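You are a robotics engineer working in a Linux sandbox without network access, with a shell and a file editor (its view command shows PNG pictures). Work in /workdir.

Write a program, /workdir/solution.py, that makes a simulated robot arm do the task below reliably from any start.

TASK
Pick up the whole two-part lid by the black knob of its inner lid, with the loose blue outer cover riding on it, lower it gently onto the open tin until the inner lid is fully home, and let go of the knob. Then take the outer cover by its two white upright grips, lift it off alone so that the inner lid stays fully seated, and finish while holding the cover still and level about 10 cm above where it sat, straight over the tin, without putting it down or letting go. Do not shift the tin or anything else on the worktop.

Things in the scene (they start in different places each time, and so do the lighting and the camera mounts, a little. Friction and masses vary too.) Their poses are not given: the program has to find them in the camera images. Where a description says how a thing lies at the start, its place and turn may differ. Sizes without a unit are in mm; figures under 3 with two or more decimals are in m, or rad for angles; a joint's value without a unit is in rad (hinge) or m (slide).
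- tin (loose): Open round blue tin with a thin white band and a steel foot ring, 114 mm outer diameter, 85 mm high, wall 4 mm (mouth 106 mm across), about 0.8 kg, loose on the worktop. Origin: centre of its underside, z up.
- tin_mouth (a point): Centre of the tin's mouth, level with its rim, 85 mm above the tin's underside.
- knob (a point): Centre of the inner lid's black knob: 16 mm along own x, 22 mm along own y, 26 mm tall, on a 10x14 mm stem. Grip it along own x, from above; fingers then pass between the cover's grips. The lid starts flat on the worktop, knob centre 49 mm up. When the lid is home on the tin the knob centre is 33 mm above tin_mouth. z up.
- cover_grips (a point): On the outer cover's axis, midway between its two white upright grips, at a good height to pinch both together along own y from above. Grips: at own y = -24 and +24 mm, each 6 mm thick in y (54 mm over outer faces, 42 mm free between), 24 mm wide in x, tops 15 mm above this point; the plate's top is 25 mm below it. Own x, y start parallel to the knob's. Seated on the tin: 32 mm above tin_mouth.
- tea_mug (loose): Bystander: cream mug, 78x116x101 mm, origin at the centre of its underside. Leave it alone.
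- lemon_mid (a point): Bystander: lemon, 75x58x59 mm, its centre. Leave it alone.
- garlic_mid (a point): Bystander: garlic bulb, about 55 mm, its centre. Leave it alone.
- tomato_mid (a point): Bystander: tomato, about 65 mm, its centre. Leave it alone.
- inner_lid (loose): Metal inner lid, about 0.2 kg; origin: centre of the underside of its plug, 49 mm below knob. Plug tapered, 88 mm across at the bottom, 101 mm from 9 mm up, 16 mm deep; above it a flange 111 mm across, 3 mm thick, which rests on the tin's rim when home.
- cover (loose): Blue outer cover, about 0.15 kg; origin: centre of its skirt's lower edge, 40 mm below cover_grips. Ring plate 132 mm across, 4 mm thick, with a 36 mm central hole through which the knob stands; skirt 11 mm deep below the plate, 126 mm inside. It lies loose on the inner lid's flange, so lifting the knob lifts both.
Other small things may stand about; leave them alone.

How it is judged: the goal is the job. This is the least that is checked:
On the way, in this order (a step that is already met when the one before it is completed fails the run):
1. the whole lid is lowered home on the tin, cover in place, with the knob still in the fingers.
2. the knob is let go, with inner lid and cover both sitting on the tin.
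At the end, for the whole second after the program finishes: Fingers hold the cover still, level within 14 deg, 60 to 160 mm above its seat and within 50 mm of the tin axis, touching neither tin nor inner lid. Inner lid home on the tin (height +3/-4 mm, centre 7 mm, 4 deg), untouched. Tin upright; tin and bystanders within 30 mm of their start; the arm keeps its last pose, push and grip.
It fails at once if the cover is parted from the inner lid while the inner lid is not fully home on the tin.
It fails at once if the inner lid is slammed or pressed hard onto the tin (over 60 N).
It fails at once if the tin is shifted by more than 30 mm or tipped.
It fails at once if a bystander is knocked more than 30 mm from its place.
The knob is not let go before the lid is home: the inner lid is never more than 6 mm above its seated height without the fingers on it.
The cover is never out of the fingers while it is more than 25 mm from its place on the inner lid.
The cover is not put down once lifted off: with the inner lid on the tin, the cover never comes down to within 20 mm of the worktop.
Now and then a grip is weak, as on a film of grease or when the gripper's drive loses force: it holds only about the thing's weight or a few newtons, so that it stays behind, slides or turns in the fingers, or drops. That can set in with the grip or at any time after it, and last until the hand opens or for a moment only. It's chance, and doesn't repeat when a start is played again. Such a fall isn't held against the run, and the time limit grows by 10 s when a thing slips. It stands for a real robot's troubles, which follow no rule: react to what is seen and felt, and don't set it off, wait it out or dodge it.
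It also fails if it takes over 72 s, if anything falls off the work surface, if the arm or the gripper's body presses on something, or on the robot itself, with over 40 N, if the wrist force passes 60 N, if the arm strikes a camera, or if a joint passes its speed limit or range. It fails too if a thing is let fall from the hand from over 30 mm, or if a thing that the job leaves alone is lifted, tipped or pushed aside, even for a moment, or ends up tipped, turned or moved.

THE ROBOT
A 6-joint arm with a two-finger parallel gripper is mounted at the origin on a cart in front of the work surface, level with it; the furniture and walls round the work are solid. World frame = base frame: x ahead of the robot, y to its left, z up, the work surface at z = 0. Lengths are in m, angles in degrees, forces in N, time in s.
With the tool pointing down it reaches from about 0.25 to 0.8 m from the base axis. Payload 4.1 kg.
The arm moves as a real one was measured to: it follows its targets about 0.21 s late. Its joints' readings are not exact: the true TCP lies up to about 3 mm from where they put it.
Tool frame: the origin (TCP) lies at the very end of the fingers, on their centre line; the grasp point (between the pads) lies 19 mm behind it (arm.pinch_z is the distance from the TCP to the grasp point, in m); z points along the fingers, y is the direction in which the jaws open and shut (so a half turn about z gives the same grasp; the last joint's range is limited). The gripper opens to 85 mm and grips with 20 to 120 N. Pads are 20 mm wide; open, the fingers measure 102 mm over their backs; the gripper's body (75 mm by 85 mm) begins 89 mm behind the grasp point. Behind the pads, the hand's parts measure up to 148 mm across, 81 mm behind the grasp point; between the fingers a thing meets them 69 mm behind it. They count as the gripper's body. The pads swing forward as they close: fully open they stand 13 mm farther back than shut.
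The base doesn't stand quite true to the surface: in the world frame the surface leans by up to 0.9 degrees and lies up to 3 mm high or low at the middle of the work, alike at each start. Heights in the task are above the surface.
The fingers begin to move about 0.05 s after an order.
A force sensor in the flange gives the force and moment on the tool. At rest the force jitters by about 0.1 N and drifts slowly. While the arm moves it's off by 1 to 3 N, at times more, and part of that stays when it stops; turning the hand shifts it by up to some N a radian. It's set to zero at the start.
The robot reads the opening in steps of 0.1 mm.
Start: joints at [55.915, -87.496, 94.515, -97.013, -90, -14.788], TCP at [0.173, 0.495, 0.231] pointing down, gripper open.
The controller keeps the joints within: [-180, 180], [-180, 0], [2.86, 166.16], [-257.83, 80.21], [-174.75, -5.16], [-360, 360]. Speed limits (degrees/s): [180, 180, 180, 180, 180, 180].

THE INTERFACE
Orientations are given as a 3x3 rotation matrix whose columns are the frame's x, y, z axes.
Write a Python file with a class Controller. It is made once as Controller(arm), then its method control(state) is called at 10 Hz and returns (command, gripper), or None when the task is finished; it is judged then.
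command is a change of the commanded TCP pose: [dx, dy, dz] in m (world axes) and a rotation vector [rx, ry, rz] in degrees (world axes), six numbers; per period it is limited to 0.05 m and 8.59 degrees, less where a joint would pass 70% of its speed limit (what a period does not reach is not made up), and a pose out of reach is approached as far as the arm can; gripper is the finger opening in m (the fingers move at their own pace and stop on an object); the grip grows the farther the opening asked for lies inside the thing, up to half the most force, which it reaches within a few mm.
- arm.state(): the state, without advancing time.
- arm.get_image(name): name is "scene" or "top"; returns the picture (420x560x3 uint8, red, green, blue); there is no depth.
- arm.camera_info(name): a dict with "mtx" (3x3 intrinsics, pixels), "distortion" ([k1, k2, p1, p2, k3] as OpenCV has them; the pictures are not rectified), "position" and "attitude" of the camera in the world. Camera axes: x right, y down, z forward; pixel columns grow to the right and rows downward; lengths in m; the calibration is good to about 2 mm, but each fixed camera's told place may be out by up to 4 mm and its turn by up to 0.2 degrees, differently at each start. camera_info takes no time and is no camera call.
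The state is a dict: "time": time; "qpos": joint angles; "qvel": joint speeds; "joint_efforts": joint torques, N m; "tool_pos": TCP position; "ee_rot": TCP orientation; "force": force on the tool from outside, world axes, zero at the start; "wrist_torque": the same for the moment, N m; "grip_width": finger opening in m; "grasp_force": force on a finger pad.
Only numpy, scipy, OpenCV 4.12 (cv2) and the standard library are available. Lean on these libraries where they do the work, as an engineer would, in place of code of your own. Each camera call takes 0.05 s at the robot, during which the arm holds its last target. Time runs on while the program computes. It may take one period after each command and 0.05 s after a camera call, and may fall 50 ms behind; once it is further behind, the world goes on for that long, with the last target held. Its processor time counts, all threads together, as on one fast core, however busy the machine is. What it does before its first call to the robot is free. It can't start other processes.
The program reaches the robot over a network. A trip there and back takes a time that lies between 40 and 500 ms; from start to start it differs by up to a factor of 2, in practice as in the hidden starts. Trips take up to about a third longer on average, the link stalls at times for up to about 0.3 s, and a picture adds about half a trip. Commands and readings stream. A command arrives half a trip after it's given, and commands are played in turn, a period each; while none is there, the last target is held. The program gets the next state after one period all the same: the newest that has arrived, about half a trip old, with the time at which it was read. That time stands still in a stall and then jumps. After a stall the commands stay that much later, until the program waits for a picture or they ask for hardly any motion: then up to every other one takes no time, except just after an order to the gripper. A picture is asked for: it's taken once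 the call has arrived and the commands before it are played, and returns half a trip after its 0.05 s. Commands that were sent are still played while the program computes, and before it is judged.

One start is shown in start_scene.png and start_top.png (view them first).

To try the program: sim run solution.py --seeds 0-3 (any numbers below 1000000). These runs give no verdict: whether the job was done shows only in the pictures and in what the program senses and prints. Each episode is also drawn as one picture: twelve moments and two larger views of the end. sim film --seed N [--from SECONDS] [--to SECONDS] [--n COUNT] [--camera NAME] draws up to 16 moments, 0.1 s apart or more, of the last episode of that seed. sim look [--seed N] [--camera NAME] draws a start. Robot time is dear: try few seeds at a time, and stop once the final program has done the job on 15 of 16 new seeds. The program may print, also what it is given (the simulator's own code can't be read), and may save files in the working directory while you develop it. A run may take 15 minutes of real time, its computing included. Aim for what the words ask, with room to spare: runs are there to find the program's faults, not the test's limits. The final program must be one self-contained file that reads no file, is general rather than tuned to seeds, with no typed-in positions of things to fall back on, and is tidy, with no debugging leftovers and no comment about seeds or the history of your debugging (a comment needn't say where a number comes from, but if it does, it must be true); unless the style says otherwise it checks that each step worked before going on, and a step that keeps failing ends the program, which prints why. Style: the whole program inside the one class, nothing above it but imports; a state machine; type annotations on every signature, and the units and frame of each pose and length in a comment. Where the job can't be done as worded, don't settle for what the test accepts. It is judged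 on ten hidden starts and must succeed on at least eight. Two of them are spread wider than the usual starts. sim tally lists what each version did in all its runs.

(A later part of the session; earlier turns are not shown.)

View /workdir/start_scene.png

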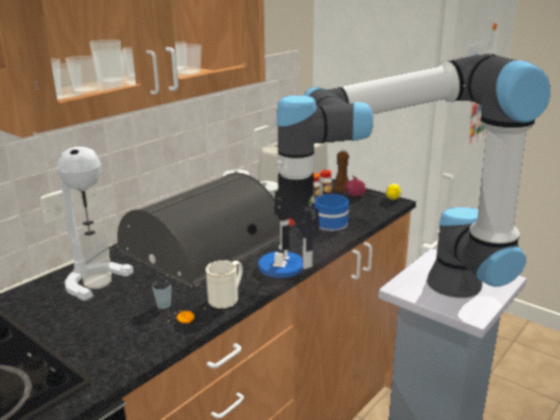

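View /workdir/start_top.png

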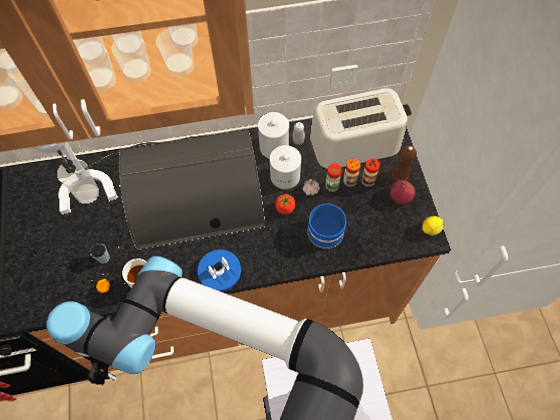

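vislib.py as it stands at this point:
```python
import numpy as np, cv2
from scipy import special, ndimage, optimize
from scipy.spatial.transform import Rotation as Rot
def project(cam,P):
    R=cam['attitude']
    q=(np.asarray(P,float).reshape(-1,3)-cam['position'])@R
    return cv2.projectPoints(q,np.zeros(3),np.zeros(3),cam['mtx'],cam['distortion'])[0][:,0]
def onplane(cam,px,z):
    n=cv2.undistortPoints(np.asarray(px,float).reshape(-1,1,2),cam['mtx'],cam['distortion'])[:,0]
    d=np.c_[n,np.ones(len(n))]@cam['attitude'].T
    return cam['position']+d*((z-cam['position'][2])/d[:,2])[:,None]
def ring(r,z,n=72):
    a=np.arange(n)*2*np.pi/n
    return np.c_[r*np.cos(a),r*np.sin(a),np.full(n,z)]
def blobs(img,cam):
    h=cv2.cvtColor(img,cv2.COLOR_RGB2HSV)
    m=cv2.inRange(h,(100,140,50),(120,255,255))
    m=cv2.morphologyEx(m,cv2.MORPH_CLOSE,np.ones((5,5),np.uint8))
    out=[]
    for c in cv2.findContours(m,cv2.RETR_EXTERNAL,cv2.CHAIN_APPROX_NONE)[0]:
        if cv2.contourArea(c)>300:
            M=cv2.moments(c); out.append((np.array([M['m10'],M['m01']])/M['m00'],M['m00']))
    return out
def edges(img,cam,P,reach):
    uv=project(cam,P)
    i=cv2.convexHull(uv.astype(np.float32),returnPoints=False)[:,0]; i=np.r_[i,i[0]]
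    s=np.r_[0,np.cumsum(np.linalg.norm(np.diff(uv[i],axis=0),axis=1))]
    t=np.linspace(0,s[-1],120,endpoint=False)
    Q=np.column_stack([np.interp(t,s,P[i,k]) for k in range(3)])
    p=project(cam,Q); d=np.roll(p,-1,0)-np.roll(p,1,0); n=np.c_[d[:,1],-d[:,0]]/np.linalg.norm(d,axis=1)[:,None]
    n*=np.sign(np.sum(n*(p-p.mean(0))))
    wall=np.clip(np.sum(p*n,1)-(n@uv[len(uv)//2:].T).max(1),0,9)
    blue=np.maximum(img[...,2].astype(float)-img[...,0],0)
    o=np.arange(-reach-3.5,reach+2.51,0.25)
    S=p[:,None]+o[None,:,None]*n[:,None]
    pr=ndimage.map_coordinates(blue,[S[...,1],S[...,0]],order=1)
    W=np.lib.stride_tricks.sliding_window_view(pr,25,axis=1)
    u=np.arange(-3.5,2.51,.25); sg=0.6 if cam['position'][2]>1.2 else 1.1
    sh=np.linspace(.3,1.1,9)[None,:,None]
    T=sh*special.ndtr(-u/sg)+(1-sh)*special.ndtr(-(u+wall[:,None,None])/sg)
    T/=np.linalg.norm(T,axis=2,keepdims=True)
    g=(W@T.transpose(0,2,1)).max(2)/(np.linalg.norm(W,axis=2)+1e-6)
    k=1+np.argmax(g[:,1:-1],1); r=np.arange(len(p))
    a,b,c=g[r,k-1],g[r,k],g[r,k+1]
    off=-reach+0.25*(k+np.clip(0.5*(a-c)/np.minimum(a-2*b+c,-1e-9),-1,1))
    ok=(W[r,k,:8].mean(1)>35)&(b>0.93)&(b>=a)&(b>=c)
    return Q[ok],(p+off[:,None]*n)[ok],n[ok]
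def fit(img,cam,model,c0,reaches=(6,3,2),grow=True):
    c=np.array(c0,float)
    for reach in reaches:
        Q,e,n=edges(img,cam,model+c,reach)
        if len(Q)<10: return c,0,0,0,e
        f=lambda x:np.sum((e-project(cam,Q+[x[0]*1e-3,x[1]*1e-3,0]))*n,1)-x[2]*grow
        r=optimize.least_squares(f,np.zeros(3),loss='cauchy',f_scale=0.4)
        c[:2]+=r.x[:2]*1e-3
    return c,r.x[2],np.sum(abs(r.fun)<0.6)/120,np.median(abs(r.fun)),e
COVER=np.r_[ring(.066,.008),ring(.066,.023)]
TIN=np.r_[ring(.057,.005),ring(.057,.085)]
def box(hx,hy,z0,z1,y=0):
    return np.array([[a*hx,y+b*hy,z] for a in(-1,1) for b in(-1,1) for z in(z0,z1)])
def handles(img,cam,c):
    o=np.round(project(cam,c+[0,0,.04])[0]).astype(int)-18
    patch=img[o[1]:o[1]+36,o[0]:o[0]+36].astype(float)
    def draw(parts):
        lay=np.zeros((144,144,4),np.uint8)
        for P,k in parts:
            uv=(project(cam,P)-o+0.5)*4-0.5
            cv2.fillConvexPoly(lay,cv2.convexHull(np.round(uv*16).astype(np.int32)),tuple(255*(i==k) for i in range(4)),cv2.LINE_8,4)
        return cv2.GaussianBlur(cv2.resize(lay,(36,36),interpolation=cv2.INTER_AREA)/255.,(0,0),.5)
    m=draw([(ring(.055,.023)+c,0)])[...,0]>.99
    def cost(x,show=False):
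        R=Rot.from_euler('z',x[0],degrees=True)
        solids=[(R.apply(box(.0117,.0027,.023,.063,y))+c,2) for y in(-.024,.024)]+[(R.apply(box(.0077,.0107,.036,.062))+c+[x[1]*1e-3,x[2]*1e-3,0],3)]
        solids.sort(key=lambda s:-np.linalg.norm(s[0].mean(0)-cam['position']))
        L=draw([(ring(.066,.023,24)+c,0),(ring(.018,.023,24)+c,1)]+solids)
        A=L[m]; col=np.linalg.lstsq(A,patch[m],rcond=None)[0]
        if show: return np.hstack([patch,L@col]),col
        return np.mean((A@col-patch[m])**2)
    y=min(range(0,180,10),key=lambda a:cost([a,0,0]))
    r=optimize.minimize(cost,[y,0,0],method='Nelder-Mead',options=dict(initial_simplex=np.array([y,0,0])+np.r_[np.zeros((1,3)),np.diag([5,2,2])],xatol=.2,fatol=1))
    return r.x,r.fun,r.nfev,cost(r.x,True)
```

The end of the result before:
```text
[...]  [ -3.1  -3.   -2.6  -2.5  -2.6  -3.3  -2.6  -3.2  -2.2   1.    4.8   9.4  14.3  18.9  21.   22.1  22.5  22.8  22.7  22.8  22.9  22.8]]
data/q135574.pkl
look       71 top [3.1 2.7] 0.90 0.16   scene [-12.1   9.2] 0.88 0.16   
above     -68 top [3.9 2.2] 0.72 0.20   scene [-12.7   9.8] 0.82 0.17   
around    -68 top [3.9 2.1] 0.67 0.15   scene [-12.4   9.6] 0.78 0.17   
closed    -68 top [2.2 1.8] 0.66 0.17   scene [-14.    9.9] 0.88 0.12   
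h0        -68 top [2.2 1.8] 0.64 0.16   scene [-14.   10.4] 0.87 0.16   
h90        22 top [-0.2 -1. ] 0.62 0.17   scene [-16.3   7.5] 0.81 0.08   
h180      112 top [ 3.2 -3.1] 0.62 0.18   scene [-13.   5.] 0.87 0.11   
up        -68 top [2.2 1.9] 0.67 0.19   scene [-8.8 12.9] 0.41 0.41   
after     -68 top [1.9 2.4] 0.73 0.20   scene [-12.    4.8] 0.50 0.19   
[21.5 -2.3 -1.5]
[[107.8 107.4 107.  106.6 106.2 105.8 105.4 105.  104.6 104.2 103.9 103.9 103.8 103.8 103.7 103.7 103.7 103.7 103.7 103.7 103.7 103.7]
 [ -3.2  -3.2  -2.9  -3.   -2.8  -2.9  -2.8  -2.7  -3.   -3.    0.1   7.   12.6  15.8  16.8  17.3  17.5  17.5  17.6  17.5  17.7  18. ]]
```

```bash
cd /workdir; cat > solution.py <<'E'
from collections import Counter
from typing import Any, Generator, Optional

import cv2
import numpy as np
from scipy import ndimage, optimize, special
from scipy.spatial.transform import Rotation


class Controller:
    """Seats a two-part lid on a tin by its knob, then lifts the outer cover off alone.

    A state machine. Each state is a generator method that yields once per control period and
    returns the name of the next state:

        survey -> grip_knob -> test_lift -> calibrate -> carry -> seat -> release
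               -> grip_cover -> free_cover -> lift_cover -> hold -> done

    A grip that slides leads to put_back, one that is lost leads to survey.

    Units: m, N, s and degrees unless noted. A pose is a 4x4 matrix, in the base frame unless
    noted. The lid frame has its origin under the centre of the plug, z up and x across the knob.
    The cover is described in the lid frame it has when it rides centred on the inner lid.
    """

    Step = Generator[None, None, Any]  # yields once per control period, then returns a result
    View = dict[str, Any]  # camera_info plus "image" and "blur"

    # Tin: m, tin frame (origin under its centre). The blue wall starts above the foot ring.
    TIN_RADIUS = 0.057
    TIN_WALL_Z = (0.005, 0.085)
    SEAT_Z = 0.069  # lid origin when the lid is home
    # Lid and cover: m, lid frame.
    COVER_RADIUS = 0.066
    COVER_Z = (0.008, 0.023)  # lower edge of the skirt, top of the plate
    HOLE_RADIUS = 0.018
    KNOB_HALF = (0.008, 0.011)  # half sizes along x, y
    KNOB_Z = (0.036, 0.062)
    GRIP_HALF = (0.012, 0.003)  # half sizes along x, y
    GRIP_Y = 0.024
    GRIP_TOP_Z = 0.063
    KNOB_TCP_Z = 0.033  # TCP for the grasp of the knob
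    COVER_TCP_Z = 0.030  # TCP for the grasp of the cover
    CLEAR_TCP_Z = 0.078  # TCP at which the fingers clear knob and grips

    # Finger openings, m: to approach, at first touch, to squeeze, least and most for a good grip.
    KNOB_JAWS = (0.056, 0.016, 0.003, 0.008, 0.018)
    COVER_JAWS = (0.078, 0.054, 0.041, 0.046, 0.057)
    FIRM_GRIP = 30.0  # N on a pad
    CONTACT = 7.0  # N upward on the tool, more than the lid weighs

    # Heights and places: m, base frame.
    VIEWPOINT = (-0.04, 0.50, 0.30)  # TCP where the arm hides the work from neither camera
    TRAVEL_Z = 0.24  # TCP for swings over the worktop
    TEST_LIFT = 0.020  # lid above where it lay
    HOVER = 0.034  # lid above its seat while carried
    KNOB_PASS = 0.016  # cover above its seat when its plate has just reached the knob's head
    COVER_LIFT = 0.100  # cover above its seat at the end

    MID_YAW = 45.0  # the hand's yaw about base z stays within 90 degrees of this
    BLUR = {"top": 0.6, "scene": 1.1}  # width of an edge in each camera, pixels
    # Scale of each freedom in an outline fit: base x, y, z (m), tilt about x, y (degrees).
    ON_PLANE = (0.01, 0.01, 0.0, 0.0, 0.0)
    FREE = (0.01, 0.01, 0.01, 4.0, 4.0)
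    GOOD_FIT = 0.35  # least share of an outline that must lie on edges in the pictures
    MAX_VISITS = 5  # a state entered more often than this ends the program

    def __init__(self, arm: Any) -> None:
        self.arm = arm
        self.state = arm.state()
        self.target = self._tcp()  # commanded TCP pose
        self.jaws = 0.085  # commanded opening, m
        self.view_pose = self._pose(self.VIEWPOINT, self.target[:3, :3])

        self.tin_shape = np.vstack([self._ring(self.TIN_RADIUS, z) for z in self.TIN_WALL_Z])
        self.cover_shape = np.vstack([self._ring(self.COVER_RADIUS, z) for z in self.COVER_Z])
        self.camera_shift = {name: np.zeros(3) for name in self.BLUR}  # to told places, m, base
        self.calibrated = False

        self.tin: Optional[np.ndarray] = None  # pose of the tin
        self.cover = np.eye(4)  # pose of the cover where it last rested
        self.knob_offset = np.zeros(3)  # knob's axis from the cover's, m, lid frame
        self.lid_home: Optional[np.ndarray] = None  # origin of the seated inner lid, m, base
        self.held = np.eye(4)  # pose of the cover in the tool frame
        self.lost_below: Optional[float] = None  # opening that means the hand is empty, m
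        self.empty_force = 0.0  # vertical force reading before the grasp, N
        self.lid_weight = 0.0  # N
        self.knob_misses = 0

        self.trouble = "none"
        self.visits: Counter = Counter()
        self.routine: Optional[Controller.Step] = None
        self._enter("survey")

    # ---------------------------------------------------------------- state machine

    def control(self, state: dict[str, Any]) -> Optional[tuple[np.ndarray, float]]:
        """Runs the current state for one period and returns the change of the target pose."""
        self.state = state
        before = self.target
        if self.lost_below is not None and state["grip_width"] < self.lost_below:
            self.lost_below = None
            self._enter(self._setback("the load slipped out of the fingers", "survey"))
        while self.routine is not None:
            try:
                next(self.routine)
            except StopIteration as end:
                self._enter(end.value)
            except TimeoutError as error:
                self._enter(self._setback(str(error), "failed"))
            else:
                return np.concatenate(self._difference(before, self.target)), self.jaws
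        return None

    def _enter(self, name: str) -> None:
        self.visits[name] += 1
        if name == "done":
            print(f"Done at {self.state['time']:.1f} s: lid home, cover held above the tin.")
            self.routine = None
        elif name == "failed" or self.visits[name] > self.MAX_VISITS:
            print(f"Giving up at {self.state['time']:.1f} s: {self.trouble}.")
            self.routine = None
        else:
            self.routine = getattr(self, f"_state_{name}")()

    def _setback(self, reason: str, next_state: str) -> str:
        self.trouble = reason
        print(f"{self.state['time']:.1f} s: {reason}; next: {next_state}")
        return next_state

    # ---------------------------------------------------------------- states

    def _state_survey(self) -> Step:
        """Takes the empty hand out of the cameras' way and finds tin, cover and knob."""
        rise = self.TRAVEL_Z - self.target[2, 3]
        if self.tin is not None and rise > 0:
            yield from self._move(self._shifted(self.target, (0, 0, rise)), 0.25, settle=False)
        yield from self._move(self.view_pose, 0.35)
        views = self._look()
        cover = self._find_first(views) if self.tin is None else self._find_again(views)
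        if cover is None:
            return self._setback("the tin and the lid were not both found", "survey")
        self.cover, self.knob_offset = self._fit_handles(views["top"], cover)
        return "grip_knob" if self.lid_home is None else "grip_cover"

    def _state_grip_knob(self) -> Step:
        """Grips the knob along its x, with the fingers between the cover's grips."""
        # After a miss, try to either side: a finger may have met the edge of a grip.
        sidestep = 0.0 if self.calibrated else (0.0, 0.008, -0.008)[self.knob_misses % 3]
        spot = self.knob_offset + (0, sidestep, self.KNOB_TCP_Z)  # m, lid frame
        if not (yield from self._grasp(self._grasp_pose(spot, 90.0), self.KNOB_JAWS)):
            self.knob_misses += 1
            return self._setback("the fingers did not close on the knob", "survey")
        return "test_lift"

    def _state_test_lift(self) -> Step:
        """Lifts the lid a little and checks by its weight that it came along."""
        yield from self._move(self._shifted(self.target, (0, 0, self.TEST_LIFT)), 0.05)
        self.lid_weight = self.empty_force - (yield from self._rest_force())
        if self.lid_weight < 1.5 or self.state["grasp_force"] < self.FIRM_GRIP:
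            return self._setback("the grip on the knob is weak", "put_back")
        if not self.calibrated:
            return "calibrate"
        if self._track_held() > 0.005:
            return self._setback("the knob slid in the fingers", "put_back")
        return "carry"

    def _state_calibrate(self) -> Step:
        """Turns the lid a quarter turn to tell its offset in the hand from the cameras' error."""
        turn = -90.0 if self._yaw(self.target) > self.MID_YAW else 90.0
        rows, offsets = [], []
        for angle in (0.0, turn):
            if angle:
                yield from self._move(self._turned(self.target, (0, 0, angle)), 0.05)
            tcp, views = self._tcp(), self._look()
            expected = tcp @ self.held
            seen, quality = self._fit(views, self.cover_shape, expected, self.FREE, self._tin_hull())
            if quality < self.GOOD_FIT or abs(seen[2, 3] - expected[2, 3]) > 0.004:
                return self._setback("the lid is not seen where it was held", "put_back")
            seen, _ = self._fit(views, self.cover_shape, expected, self.ON_PLANE, self._tin_hull())
            rows.append(np.hstack([tcp[:2, :2], -np.eye(2)]))
            offsets.append(seen[:2, 3] - tcp[:2, 3])
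        # Cover in the tool frame (x, y), then the correction to what is seen (base x, y); m.
        solution = np.linalg.solve(np.vstack(rows), np.concatenate(offsets))
        if np.abs(solution).max() > 0.018:
            return self._setback("the two views of the held lid disagree", "put_back")
        self.held[:2, 3] = solution[:2]
        correction = np.append(solution[2:], 0.0)
        for shift in self.camera_shift.values():
            shift += correction
        self.tin = self._shifted(self.tin, correction)
        self.cover = self._shifted(self.cover, correction)
        self.calibrated = True
        return "carry"

    def _state_carry(self) -> Step:
        """Raises the lid above the rim's height and brings it over the tin."""
        hover = self._over_seat(self.HOVER)
        rise = max(hover[2, 3] - self.target[2, 3], 0.0)
        yield from self._move(self._shifted(self.target, (0, 0, rise)), 0.15, settle=False)
        yield from self._move(hover, 0.25)
        return "seat"

    def _state_seat(self) -> Step:
        """Lowers the lid by feel, then checks its height by touch and in the pictures."""
        self._track_held()
        yield from self._move(self._over_seat(0.021), 0.05)
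        hanging = yield from self._rest_force()
        touched = yield from self._lower(self._over_seat(0.003), 0.002, hanging)
        if not touched:
            touched = yield from self._lower(self._over_seat(-0.006), 0.001, hanging)
        felt = self._tcp() @ self.held
        seen, quality = self._fit(self._look(), self.cover_shape, felt, self.FREE, self._tin_hull())
        if self._is_seated(seen) if quality >= self.GOOD_FIT else touched and self._is_seated(felt):
            self.cover = felt if touched and self._is_seated(felt) else seen
            return "release"
        yield from self._move(self._shifted(self.target, (0, 0, 0.025)), 0.05)
        return self._setback("the lid did not go home", "seat")

    def _state_release(self) -> Step:
        """Lets go of the knob, rises clear of it and checks that the lid stayed seated."""
        yield from self._open(self.KNOB_JAWS[0])
        rise = self.cover[2, 3] + self.CLEAR_TCP_Z - self.target[2, 3]
        yield from self._move(self._shifted(self.target, (0, 0, rise)), 0.10)
        seen, quality = self._fit(
            self._look(), self.cover_shape, self.cover, self.FREE, self._tin_hull())
        if quality >= self.GOOD_FIT and not self._is_seated(seen):
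            return self._setback("the lid is not home after letting go", "survey")
        self.lid_home = self._apply(self.cover, self.knob_offset)
        return "grip_cover"

    def _state_grip_cover(self) -> Step:
        """Pinches both of the cover's grips from outside."""
        pose = self._grasp_pose(np.array([0, 0, self.COVER_TCP_Z]), 0.0)
        if not (yield from self._grasp(pose, self.COVER_JAWS)):
            return self._setback("the fingers did not close on the cover's grips", "survey")
        return "free_cover"

    def _state_free_cover(self) -> Step:
        """Centres the cover's hole on the knob and checks by weight that it has not hooked it."""
        offset = self.cover[:3, 3] - self.lid_home
        if np.linalg.norm(offset[:2]) > self.HOLE_RADIUS or offset[2] > self.KNOB_PASS:
            return "lift_cover"
        yield from self._move(self._over_lid(max(offset[2], 0.0) + 0.003), 0.03, settle=False)
        yield from self._move(self._over_lid(self.KNOB_PASS), 0.03)
        weight = self.empty_force - (yield from self._rest_force())
        if weight > 0.75 * self.lid_weight:
            return self._setback("the cover drags the inner lid along", "put_back")
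        if self.state["grasp_force"] < self.FIRM_GRIP:
            return self._setback("the grip on the cover is weak", "put_back")
        return "lift_cover"

    def _state_lift_cover(self) -> Step:
        """Lifts the cover straight up, then holds it level on the tin's axis."""
        goal = self._over_lid(self.COVER_LIFT)
        rise = goal[2, 3] - self.target[2, 3]
        yield from self._move(self._shifted(self.target, (0, 0, rise)), 0.08, settle=False)
        yield from self._move(goal, 0.08)
        return "hold"

    def _state_hold(self) -> Step:
        """Finishes if the cover is firmly held and is seen to stay put in the fingers."""
        yield from self._rest_force()
        slid = self._track_held()
        if self.state["grasp_force"] < self.FIRM_GRIP or slid > 0.012:
            return self._setback("the cover is not held firmly", "put_back")
        if slid > 0:
            return self._setback("the cover moved in the fingers", "lift_cover")
        yield from self._wait(2)
        return "done"

    def _state_put_back(self) -> Step:
        """Sets the load down by feel where it was taken from and opens the hand."""
        if self.lid_home is None:
            floor = self._shifted(self.target, (0, 0, -self.TEST_LIFT))
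        else:
            floor = self._over_lid(0.0)
            if self.target[2, 3] > floor[2, 3] + 0.05:
                yield from self._move(self._over_lid(0.05), 0.08)
        yield from self._lower(floor, 0.002, (yield from self._rest_force()))
        yield from self._open((self.KNOB_JAWS if self.lid_home is None else self.COVER_JAWS)[0])
        return "survey"

    # ---------------------------------------------------------------- motion

    def _wait(self, periods: int) -> Step:
        for _ in range(periods):
            yield

    def _move(self, goal: np.ndarray, speed: float, settle: bool = True) -> Step:
        """Moves the TCP smoothly along a line to a pose; speed is the peak, m/s."""
        start = self.target
        shift, turn = self._difference(start, goal)
        periods = int(15 * max(np.linalg.norm(shift) / speed, np.linalg.norm(turn) / 75.0)) + 1
        for t in np.arange(1, periods + 1) / periods:
            share = t * t * (3 - 2 * t)
            self.target = self._turned(self._shifted(start, share * shift), share * turn)
            yield
        if settle:
            yield from self._settle()

    def _settle(self) -> Step:
        """Waits until the arm stands at its target."""
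        yield from self._wait(2)
        for _ in range(40):
            shift, turn = self._difference(self._tcp(), self.target)
            if (np.linalg.norm(shift) < 0.0018 and np.linalg.norm(turn) < 0.5
                    and np.abs(self.state["qvel"]).max() < 0.7):
                return
            yield
        raise TimeoutError("the arm does not reach its target")

    def _rest_force(self) -> Step:
        """Returns the mean vertical force over a few periods, N."""
        samples = []
        for _ in range(4):
            yield
            samples.append(self.state["force"][2])
        return float(np.mean(samples))

    def _lower(self, goal: np.ndarray, lead: float, free_force: float) -> Step:
        """Descends along a line to a pose; returns whether a contact stopped it first.

        The target never runs more than lead (m) below the measured TCP, which bounds the
        contact force however late the readings are. free_force (N) is the reading in free air.
        """
        shift = goal[:3, 3] - self.target[:3, 3]
        if shift[2] > -1e-4:
            return False
        up = shift / shift[2]  # travel per unit of height
        for _ in range(200):
            height = self.state["tool_pos"][2]
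            if self.state["force"][2] - free_force > self.CONTACT:
                self.target = self._shifted(self.target, up * (height - 0.0006 - self.target[2, 3]))
                yield from self._wait(3)
                if (yield from self._rest_force()) - free_force > 0.6 * self.CONTACT:
                    return True
            elif self.target[2, 3] < goal[2, 3] + 1e-6:
                if height < goal[2, 3] + 0.001:
                    return False
            else:
                wanted = max(height - lead, self.target[2, 3] - 0.4 * lead, goal[2, 3])
                self.target = self._shifted(self.target, up * min(wanted - self.target[2, 3], 0.0))
            yield
        raise TimeoutError("the arm does not descend")

    def _open(self, opening: float) -> Step:
        self.lost_below = None
        self.jaws = opening
        for _ in range(30):
            yield
            if self.state["grip_width"] > opening - 0.002:
                return
        raise TimeoutError("the fingers do not open")

    def _grasp(self, pose: np.ndarray, jaws: tuple[float, ...]) -> Step:
        """Descends to a TCP pose and closes; returns whether the fingers hold the right width."""
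        opening, touch, squeeze, least, most = jaws
        self.jaws = opening
        above = pose @ self._pose((0, 0, self.KNOB_TCP_Z - self.CLEAR_TCP_Z))
        if np.linalg.norm(above[:2, 3] - self.target[:2, 3]) > 0.05:
            high = self._shifted(above, (0, 0, self.TRAVEL_Z - above[2, 3]))
            yield from self._move(high, 0.35, settle=False)
        yield from self._move(above, 0.20, settle=False)
        yield from self._move(pose @ self._pose((0, 0, -0.033)), 0.05)
        if (yield from self._lower(pose, 0.003, (yield from self._rest_force()))):
            yield from self._move(above, 0.05)
            return False
        self.empty_force = yield from self._rest_force()
        # Close slowly, as the first finger to touch slides the thing to the middle.
        for self.jaws in np.arange(touch + 0.020, squeeze, -0.003):
            yield
        self.jaws = squeeze
        for _ in range(10):
            yield
            if self.state["grasp_force"] > self.FIRM_GRIP:
                break
        yield from self._wait(2)
        if not least < self.state["grip_width"] < most:
            yield from self._open(opening)
            return False
        self.lost_below = least
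        self.held = np.linalg.inv(pose) @ self.cover
        return True

    def _grasp_pose(self, spot: np.ndarray, yaw: float) -> np.ndarray:
        """TCP pose pointing down at a spot (m, lid frame), turned by yaw from the cover's x."""
        pose = self.cover @ self._pose(spot, Rotation.from_euler(
            "xz", (180.0, yaw), degrees=True).as_matrix())
        if abs(self._yaw(pose) - self.MID_YAW) > 90.0:
            pose = pose @ np.diag([-1.0, -1.0, 1.0, 1.0])
        return pose

    def _tcp_for(self, place: np.ndarray, point: np.ndarray) -> np.ndarray:
        """TCP pose that holds the cover level with a point (m, lid frame) at a place (m, base)."""
        yaw = self._yaw(self.target @ self.held)
        cover = self._turned(self._pose(place), (0, 0, yaw)) @ self._pose(-point)
        return cover @ np.linalg.inv(self.held)

    def _over_seat(self, height: float) -> np.ndarray:
        """TCP pose that holds the inner lid a height (m) above its seat."""
        return self._tcp_for(self.tin[:3, 3] + (0, 0, self.SEAT_Z + height), self.knob_offset)

    def _over_lid(self, height: float) -> np.ndarray:
        """TCP pose that holds the cover a height (m) above its place on the seated inner lid."""
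        return self._tcp_for(self.lid_home + (0, 0, height), np.zeros(3))

    def _is_seated(self, cover: np.ndarray) -> bool:
        offset = self._apply(cover, self.knob_offset) - self.tin[:3, 3] - (0, 0, self.SEAT_Z)
        return bool(np.linalg.norm(offset[:2]) < 0.008 and -0.006 < offset[2] < 0.004
                    and self._tilt(cover) < 5.0)

    # ---------------------------------------------------------------- perception

    def _look(self) -> dict[str, View]:
        views = {}
        for name, blur in self.BLUR.items():
            view = dict(self.arm.camera_info(name), image=self.arm.get_image(name), blur=blur)
            view["position"] = view["position"] + self.camera_shift[name]
            views[name] = view
        return views

    def _find_first(self, views: dict[str, View]) -> Optional[np.ndarray]:
        """Finds tin and cover on the worktop, makes the cameras agree, returns the cover's pose."""
        top, scene = {"top": views["top"]}, {"scene": views["scene"]}
        poses, gaps = [], []
        for shape in (self.tin_shape, self.cover_shape):
            pose, quality = self._search(top, shape, (0.0,), self.ON_PLANE)
            if quality < 0.55:
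                return None
            poses.append(pose)
            other, quality = self._fit(scene, shape, pose, (0.02, 0.02, 0, 0, 0))
            if quality > 0.5:
                ray = pose[:3, 3] - views["scene"]["position"]
                gap = pose[:3, 3] - other[:3, 3]
                gaps.append(gap - ray * (gap @ ray) / (ray @ ray))
        if not gaps or np.linalg.norm(poses[0][:3, 3] - poses[1][:3, 3]) < 0.1:
            return None
        # Across the scene camera's view both cameras are equally good: split the difference.
        gap, across = np.mean(gaps, axis=0), views["scene"]["attitude"][:, 0] * (1, 1, 0)
        shared = -0.5 * across * (gap @ across)
        self.camera_shift = {"top": shared, "scene": shared + gap}
        for name, view in views.items():
            view["position"] = view["position"] + self.camera_shift[name]
        self.tin = self._shifted(poses[0], shared)
        return self._shifted(poses[1], shared)

    def _find_again(self, views: dict[str, View]) -> Optional[np.ndarray]:
        """Returns the pose of a cover that may lie anywhere and askew, and updates the tin's."""
        heights = (0.0, 0.035, self.SEAT_Z, self.SEAT_Z + 0.02, self.SEAT_Z + 0.04)
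        cover, quality = self._search(views, self.cover_shape, heights, self.FREE, self._tin_hull())
        if quality < self.GOOD_FIT:
            return None
        hull = self._apply(cover, self.cover_shape)
        tin, quality = self._fit(views, self.tin_shape, self.tin, self.ON_PLANE, hull)
        moved = tin[:3, 3] - self.tin[:3, 3]
        if quality > 0.5 and np.linalg.norm(moved) > 0.002:
            self.tin = tin
            if self.lid_home is not None:
                self.lid_home = self.lid_home + moved
        rest_z = self.lid_home[2] if self.lid_home is not None else self.SEAT_Z
        for z in (0.0, rest_z):
            if abs(cover[2, 3] - z) < 0.003 and self._tilt(cover) < 3.5:
                level = self._pose((*cover[:2, 3], z))
                return self._fit(views, self.cover_shape, level, self.ON_PLANE, self._tin_hull())[0]
        return cover

    def _track_held(self) -> float:
        """Looks at the held cover; if it has moved in the hand, notes that and returns how far."""
        tcp = self._tcp()
        expected = tcp @ self.held
        views, hull = self._look(), self._tin_hull()
        fits = [self._fit(views, self.cover_shape, self._shifted(expected, (0, 0, -slide)),
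                          self.FREE, hull) for slide in (0.0, 0.015)]
        seen, quality = fits[int(fits[1][1] > fits[0][1] + 0.05)]
        shift, turn = self._difference(expected, seen)
        distance = float(np.linalg.norm(shift))
        if quality < self.GOOD_FIT or (distance < 0.0035 and np.linalg.norm(turn) < 4.0):
            return 0.0
        self.held = np.linalg.inv(tcp) @ seen
        return distance

    def _search(self, views: dict[str, View], shape: np.ndarray, heights: tuple[float, ...],
                freedom: tuple[float, ...], other: Optional[np.ndarray] = None
                ) -> tuple[np.ndarray, float]:
        """Best fit of a shape to the round blue patches of the top view, from each height (m)."""
        top = views["top"]
        mask = cv2.inRange(cv2.cvtColor(top["image"], cv2.COLOR_RGB2HSV),
                           (99, 120, 35), (125, 255, 255))
        mask = ndimage.binary_fill_holes(ndimage.binary_closing(mask, np.ones((5, 5))))
        depth = ndimage.gaussian_filter(ndimage.distance_transform_edt(mask), 1.0)
        peaks = np.argwhere((depth > 11) & (depth == ndimage.maximum_filter(depth, 15)))
        best = (np.eye(4), 0.0)
        for row, column in peaks:
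            x, y = cv2.undistortPoints(
                np.array([[[column, row]]], float), top["mtx"], top["distortion"]).ravel()
            ray = top["attitude"] @ (x, y, 1.0)
            for z in heights:
                middle = z + shape[:, 2].mean()
                place = top["position"] + ray * (middle - top["position"][2]) / ray[2]
                if place[0] > 0.2 and np.linalg.norm(place[:2]) < 0.85:
                    fit = self._fit(views, shape, self._pose((*place[:2], z)), freedom, other)
                    best = fit if fit[1] > best[1] else best
        return best

    def _fit(self, views: dict[str, View], shape: np.ndarray, pose: np.ndarray,
             freedom: tuple[float, ...], other: Optional[np.ndarray] = None
             ) -> tuple[np.ndarray, float]:
        """Fits a blue cylinder's outline; returns its pose and the share of outline matched.

        shape: points of its lower ring, then its upper ring (m, own frame). other: points (m,
        base frame) of another blue thing, against which the outline cannot be seen.
        """
        def moved(x: np.ndarray) -> np.ndarray:
            step = x * freedom
            return self._turned(self._shifted(pose, step[:3]), (*step[3:], 0.0))

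        def residuals(x: np.ndarray) -> np.ndarray:
            change = moved(x) @ np.linalg.inv(pose)
            misses = [np.sum((pixels - self._project(view, self._apply(change, points))) * normals, 1)
                      for view, (points, pixels, normals, _) in zip(views.values(), edges)]
            return np.concatenate([*misses, 0.3 * x])

        for reach in (6, 4, 2, 2):  # pixels
            edges = [self._edges(view, self._apply(pose, shape), reach, other)
                     for view in views.values()]
            if min(len(found[0]) for found in edges) < 8:
                return pose, 0.0
            result = optimize.least_squares(
                residuals, np.zeros(5), loss="cauchy", f_scale=0.4, ftol=1e-3, max_nfev=15)
            pose = moved(result.x)
        matched = np.sum(np.abs(result.fun[:-5]) < 0.6)
        return pose, matched / max(sum(found[3] for found in edges), 70 * len(views))

    def _edges(self, view: View, rings: np.ndarray, reach: int, other: Optional[np.ndarray]
               ) -> tuple[np.ndarray, np.ndarray, np.ndarray, int]:
        """Looks for a cylinder's edge within reach (pixels) of its predicted outline.

        Returns the outline points that have an edge (m, base frame), the edges' pixels, their
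        outward normals in the picture, and the number of points tried.
        """
        corners = self._project(view, rings)
        hull = cv2.convexHull(corners.astype(np.float32), returnPoints=False).ravel()
        hull = np.append(hull, hull[0])
        along = np.append(0, np.cumsum(np.linalg.norm(np.diff(corners[hull], axis=0), axis=1)))
        stations = np.linspace(0, along[-1], 120, endpoint=False)
        points = np.column_stack([np.interp(stations, along, axis) for axis in rings[hull].T])
        pixels = self._project(view, points)
        tangents = np.roll(pixels, -1, axis=0) - np.roll(pixels, 1, axis=0)
        normals = tangents[:, ::-1] * (1, -1) / np.linalg.norm(tangents, axis=1, keepdims=True)
        normals *= np.sign(np.sum(normals * (pixels - pixels.mean(axis=0))))
        usable = np.ones(len(pixels), bool)
        if other is not None:
            outline = cv2.convexHull(self._project(view, other).astype(np.float32))
            usable = np.array([cv2.pointPolygonTest(outline, tuple(pixel), True) < -1.0
                               for pixel in pixels + 1.5 * normals])

        # Blueness along each normal, in quarter pixels.
        window = np.arange(-3.5, 2.51, 0.25)
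        offsets = np.arange(window[0] - reach, window[-1] + reach + 0.01, 0.25)
        samples = (pixels[:, None] + offsets[:, None] * normals[:, None]).T[::-1]
        red, blue = (ndimage.map_coordinates(view["image"][..., channel], samples, float, order=1).T
                     for channel in (0, 2))
        profiles = np.lib.stride_tricks.sliding_window_view(
            np.maximum(blue - red, 0), len(window), axis=1)
        # An edge is two steps: from the top face to the side wall, of unknown shade, and to nil.
        wall = np.sum(pixels * normals, axis=1) - np.max(normals @ corners[len(rings) // 2:].T, 1)
        shade = np.linspace(0.3, 1.1, 9)[:, None]
        models = (shade * special.ndtr(-window / view["blur"])
                  + (1 - shade) * special.ndtr(-(window + wall[:, None, None]) / view["blur"]))
        models /= np.linalg.norm(models, axis=2, keepdims=True)
        match = ((profiles @ models.transpose(0, 2, 1)).max(axis=2)
                 / (np.linalg.norm(profiles, axis=2) + 1e-6))

        rows, peak = np.arange(len(pixels)), 1 + np.argmax(match[:, 1:-1], axis=1)
        left, best, right = (match[rows, peak + k] for k in (-1, 0, 1))
        fine = 0.5 * (left - right) / np.minimum(left - 2 * best + right, -1e-9)
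        pixels = pixels + (0.25 * (peak + fine) - reach)[:, None] * normals
        inner_red, inner_blue = red[rows, peak + 4], blue[rows, peak + 4]
        good = (usable & (best > 0.93) & (best >= np.maximum(left, right))
                & (inner_blue - inner_red > 25) & (inner_red < 0.62 * inner_blue))
        return points[good], pixels[good], normals[good], int(usable.sum())

    def _fit_handles(self, view: View, cover: np.ndarray) -> tuple[np.ndarray, np.ndarray]:
        """Matches drawings of grips and knob to the picture.

        Returns the cover's pose with its yaw and the knob's offset from its axis (m, lid frame).
        """
        size, scale = 36, 4  # patch side in pixels, oversampling
        corner = np.round(self._project(view, self._apply(cover, (0, 0, 0.04)))[0]) - size // 2
        patch = cv2.getRectSubPix(view["image"], (size, size), tuple(corner + (size - 1) / 2))
        red, blue = patch[..., 0].astype(float), patch[..., 2].astype(float)
        # Whiteness and blueness, clipped so that shadows hardly count.
        seen = np.dstack([red / 150, (blue - red) / 80]).clip(0, 1)
        plate = self._ring(0.052, self.COVER_Z[1])
        hole = self._ring(self.HOLE_RADIUS, self.COVER_Z[1])
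        knob = self._box(self.KNOB_HALF, self.KNOB_Z)
        grip = self._box(self.GRIP_HALF, (self.COVER_Z[1], self.GRIP_TOP_Z))

        def draw(parts: list[tuple[np.ndarray, int]]) -> np.ndarray:
            layers = np.zeros((size * scale, size * scale, 4), np.uint8)
            for points, layer in parts:
                pixels = (self._project(view, points) - corner + 0.5) * scale - 0.5
                cv2.fillConvexPoly(layers, cv2.convexHull(np.round(pixels * 16).astype(np.int32)),
                                   (255 * np.eye(4)[layer]).tolist(), shift=4)
            return cv2.resize(layers, (size, size), interpolation=cv2.INTER_AREA) / 255.0

        def posed(yaw: float) -> np.ndarray:
            return cover @ self._turned(np.eye(4), (0, 0, yaw))

        def mismatch(x: np.ndarray) -> float:
            """x: yaw (degrees), shift of the cover, shift of the knob on it (mm, lid frame)."""
            pose = posed(x[0]) @ self._pose((*x[1:3] / 1000, 0))
            solids = [(self._apply(pose, grip + (0, y, 0)), 2) for y in (-self.GRIP_Y, self.GRIP_Y)]
            solids.append((self._apply(pose, knob + (*x[3:] / 1000, 0)), 3))
            order = np.argsort([-np.linalg.norm(points.mean(axis=0) - view["position"])
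                                for points, _ in solids])
            layers = draw([(self._apply(pose, 1.2 * plate - (0, 0, 0.2 * plate[0, 2])), 0),
                           (self._apply(pose, hole), 1), *(solids[k] for k in order)])[inside]
            colours = np.linalg.lstsq(layers, seen[inside], rcond=None)[0]
            return float(np.sum((layers @ colours - seen[inside]) ** 2))

        inside = draw([(self._apply(cover, plate), 0)])[..., 0] > 0.99
        start = min((np.array([yaw, 0.0, 0, 0, 0]) for yaw in range(0, 180, 10)), key=mismatch)
        simplex = start + np.vstack([np.zeros(5), np.diag([5.0, 2, 2, 3, 3])])
        x = optimize.minimize(mismatch, start, method="Nelder-Mead", options={
            "initial_simplex": simplex, "xatol": 0.2, "fatol": 0.1, "maxfev": 200}).x
        offset = np.append(x[3:] / 1000, 0.0)
        # An offset within the fit's noise means a centred knob; one beyond the play is a misfit.
        return posed(x[0]), offset * (0.0025 < np.linalg.norm(offset) < 0.013)

    def _tin_hull(self) -> np.ndarray:
        return self._apply(self.tin, self.tin_shape)

    @staticmethod
    def _project(view: View, points: np.ndarray) -> np.ndarray:
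        """Pixels of points (m, base frame)."""
        local = (np.reshape(points, (-1, 3)) - view["position"]) @ view["attitude"]
        return cv2.projectPoints(
            local, np.zeros(3), np.zeros(3), view["mtx"], view["distortion"])[0][:, 0]

    # ---------------------------------------------------------------- geometry

    def _tcp(self) -> np.ndarray:
        return self._pose(self.state["tool_pos"], self.state["ee_rot"])

    @staticmethod
    def _pose(position: Any, rotation: Optional[np.ndarray] = None) -> np.ndarray:
        pose = np.eye(4)
        pose[:3, 3] = position
        if rotation is not None:
            pose[:3, :3] = rotation
        return pose

    @classmethod
    def _shifted(cls, pose: np.ndarray, shift: Any) -> np.ndarray:
        """The pose moved by shift (m, base axes)."""
        return cls._pose(pose[:3, 3] + shift, pose[:3, :3])

    @classmethod
    def _turned(cls, pose: np.ndarray, turn: Any) -> np.ndarray:
        """The pose turned about its own origin by a rotation vector (degrees, base axes)."""
        rotation = Rotation.from_rotvec(turn, degrees=True).as_matrix()
        return cls._pose(pose[:3, 3], rotation @ pose[:3, :3])

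    @staticmethod
    def _difference(start: np.ndarray, end: np.ndarray) -> tuple[np.ndarray, np.ndarray]:
        """Shift (m) and rotation vector (degrees) from one pose to another, base axes."""
        turn = Rotation.from_matrix(end[:3, :3] @ start[:3, :3].T)
        return end[:3, 3] - start[:3, 3], turn.as_rotvec(degrees=True)

    @staticmethod
    def _apply(pose: np.ndarray, points: Any) -> np.ndarray:
        return np.asarray(points) @ pose[:3, :3].T + pose[:3, 3]

    @staticmethod
    def _yaw(pose: np.ndarray) -> float:
        return float(np.degrees(np.arctan2(pose[1, 0], pose[0, 0])))

    @staticmethod
    def _tilt(pose: np.ndarray) -> float:
        return float(np.degrees(np.arccos(min(pose[2, 2], 1.0))))

    @staticmethod
    def _ring(radius: float, z: float) -> np.ndarray:
        angles = np.linspace(0, 2 * np.pi, 72, endpoint=False)
        return np.column_stack([radius * np.cos(angles), radius * np.sin(angles), np.full(72, z)])

    @staticmethod
    def _box(half: tuple[float, float], heights: tuple[float, float]) -> np.ndarray:
        return np.array([(x, y, z) for x in (-half[0], half[0]) for y in (-half[1], half[1])
                         for z in heights])
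E
cat > off.py <<'E'
import pickle,sys,time,numpy as np
from solution import Controller as C
np.set_printoptions(precision=1,suppress=True,linewidth=200)
class A:
    def state(s): return s.r['st']
    def get_image(s,n): return s.r[n][0]
    def camera_info(s,n): return s.r[n][1]
def d(T): return np.r_[T[:3,3]*1e3,np.degrees(T[:2,2]),C._yaw(T)]
for f in sys.argv[1:]:
    rec,log=pickle.load(open(f,'rb')); a=A(); a.r=rec[0]; c=C(a)
    t=time.time(); v=c._look(); cv=c._find_first(v); cv,k=c._fit_handles(v['top'],cv); print(f,d(cv),k*1e3,d(c.tin),time.time()-t,{k:x*1e3 for k,x in c.camera_shift.items()})
    for r in rec[3:]:
        a.r=r; p=r['st']['tool_pos']-[0,0,.034]
        if r['tag']=='after': p=c.tin[:3,3]+[0,0,.069]
        t=time.time()
        for fr in (c.FREE,c.ON_PLANE):
            T,q=c._fit(c._look(),c.cover_shape,c._pose(p),fr,c._tin_hull()); print(r['tag'].ljust(7),d(T)[:5]-np.r_[p*1e3,0,0],'%.2f %.2f'%(q,time.time()-t),end='    ')
        print()
    for r in (rec[0],rec[-1]):
        a.r=r; t=time.time(); v=c._look(); T=c._find_again(v); print(d(T),d(c.tin),c._fit_handles(v['top'],T)[1],time.time()-t)
E
python off.py data/q*
```

```text
data/q133363.pkl [464.  212.7   0.    0.    0.   32.4] [-0. -0.  0.] [528.4 -59.6   0.    0.    0.    0. ] 0.18097472190856934 {'top': array([ 0.5,  0.4, -0. ]), 'scene': array([-0.8, -0.2, -0.6])}
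closed  [ 0.3 -0.4 -0.9  0.9  0.2] 0.69 0.03    closed  [0.2 0.  0.  0.  0. ] 0.69 0.05    
h0      [ 0.4 -0.3 -1.   0.6  0.1] 0.70 0.02    h0      [0.1 0.1 0.  0.  0. ] 0.70 0.04    
h90     [ 2.7  8.7 -1.1  0.4  0.3] 0.60 0.02    h90     [2.2 9.3 0.  0.  0. ] 0.59 0.05    
h180    [-6.  11.1 -1.1  0.2  0.2] 0.72 0.03    h180    [-6.6 11.7  0.   0.   0. ] 0.73 0.06    
up      [ 0.1 -0.5 -0.7  1.7 -0.6] 0.68 0.02    up      [ 0.8 -0.7  0.   0.   0. ] 0.60 0.04    
over    [ 2.8 -0.4 -4.3  2.6 -0.6] 0.53 0.02    over    [2.  0.3 0.  0.  0. ] 0.32 0.04    
seat    [ 2.2 -0.5 -3.   2.8  0.7] 0.52 0.02    seat    [1.3 0.7 0.  0.  0. ] 0.42 0.04    
after   [ 1.4 -0.2 -2.7  2.8  0.1] 0.81 0.02    after   [-0.5  0.8  0.   0.   0. ] 0.61 0.04    
[464.2 212.6   0.    0.    0.    0. ] [528.4 -59.6   0.    0.    0.    0. ] [-0. -0.  0.] 0.2801668643951416
[527.9 -58.8  69.    0.    0.    0. ] [528.4 -59.6   0.    0.    0.    0. ] [-0.  0.  0.] 0.22728919982910156
data/q135574.pkl [ 518.8 -152.1    0.     0.     0.    21.9] [-1.   2.4  0. ] [466.8 196.    0.    0.    0.    0. ] 0.18740248680114746 {'top': array([-3.7, -2.8, -0. ]), 'scene': array([5. , 1.2, 4.3])}
closed  [-0.6 -1.6 -2.6  0.2  0.1] 0.74 0.03    closed  [-2.2  0.1  0.   0.   0. ] 0.68 0.06    
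h0      [-0.3 -1.6 -3.   0.2 -0.3] 0.75 0.03    h0      [-2.1 -0.   0.   0.   0. ] 0.62 0.05    
h90     [-2.5 -4.5 -2.8 -0.4 -0.1] 0.70 0.03    h90     [-4.4 -2.9  0.   0.   0. ] 0.61 0.05    
h180    [ 1.  -6.5 -2.7 -0.8 -0.6] 0.74 0.03    h180    [-1.2 -5.   0.   0.   0. ] 0.62 0.05    
up      [-0.4 -1.  -4.   1.5 -2.7] 0.58 0.03    up      [-1.5 -1.   0.   0.   0. ] 0.50 0.05    
over    [-1.3 -0.3 -1.   2.3 -2.8] 0.56 0.03    over    [-1.4 -0.9  0.   0.   0. ] 0.45 0.05    
seat    [-0.9 -0.8 -0.7  1.3 -0.8] 0.57 0.03    seat    [-1.4 -0.7  0.   0.   0. ] 0.53 0.05    
after   [-1.3  0.2  0.8  1.4  0.2] 0.89 0.02    after   [-1.1  0.1  0.   0.   0. ] 0.87 0.05    
[ 518.7 -151.6    0.     0.     0.     0. ] [466.8 196.    0.    0.    0.    0. ] [-0.  0.  0.] 0.3319971561431885
[465.7 196.1  69.    0.    0.    0. ] [466.8 196.    0.    0.    0.    0. ] [-0.  0.  0.] 0.2574784755706787
```

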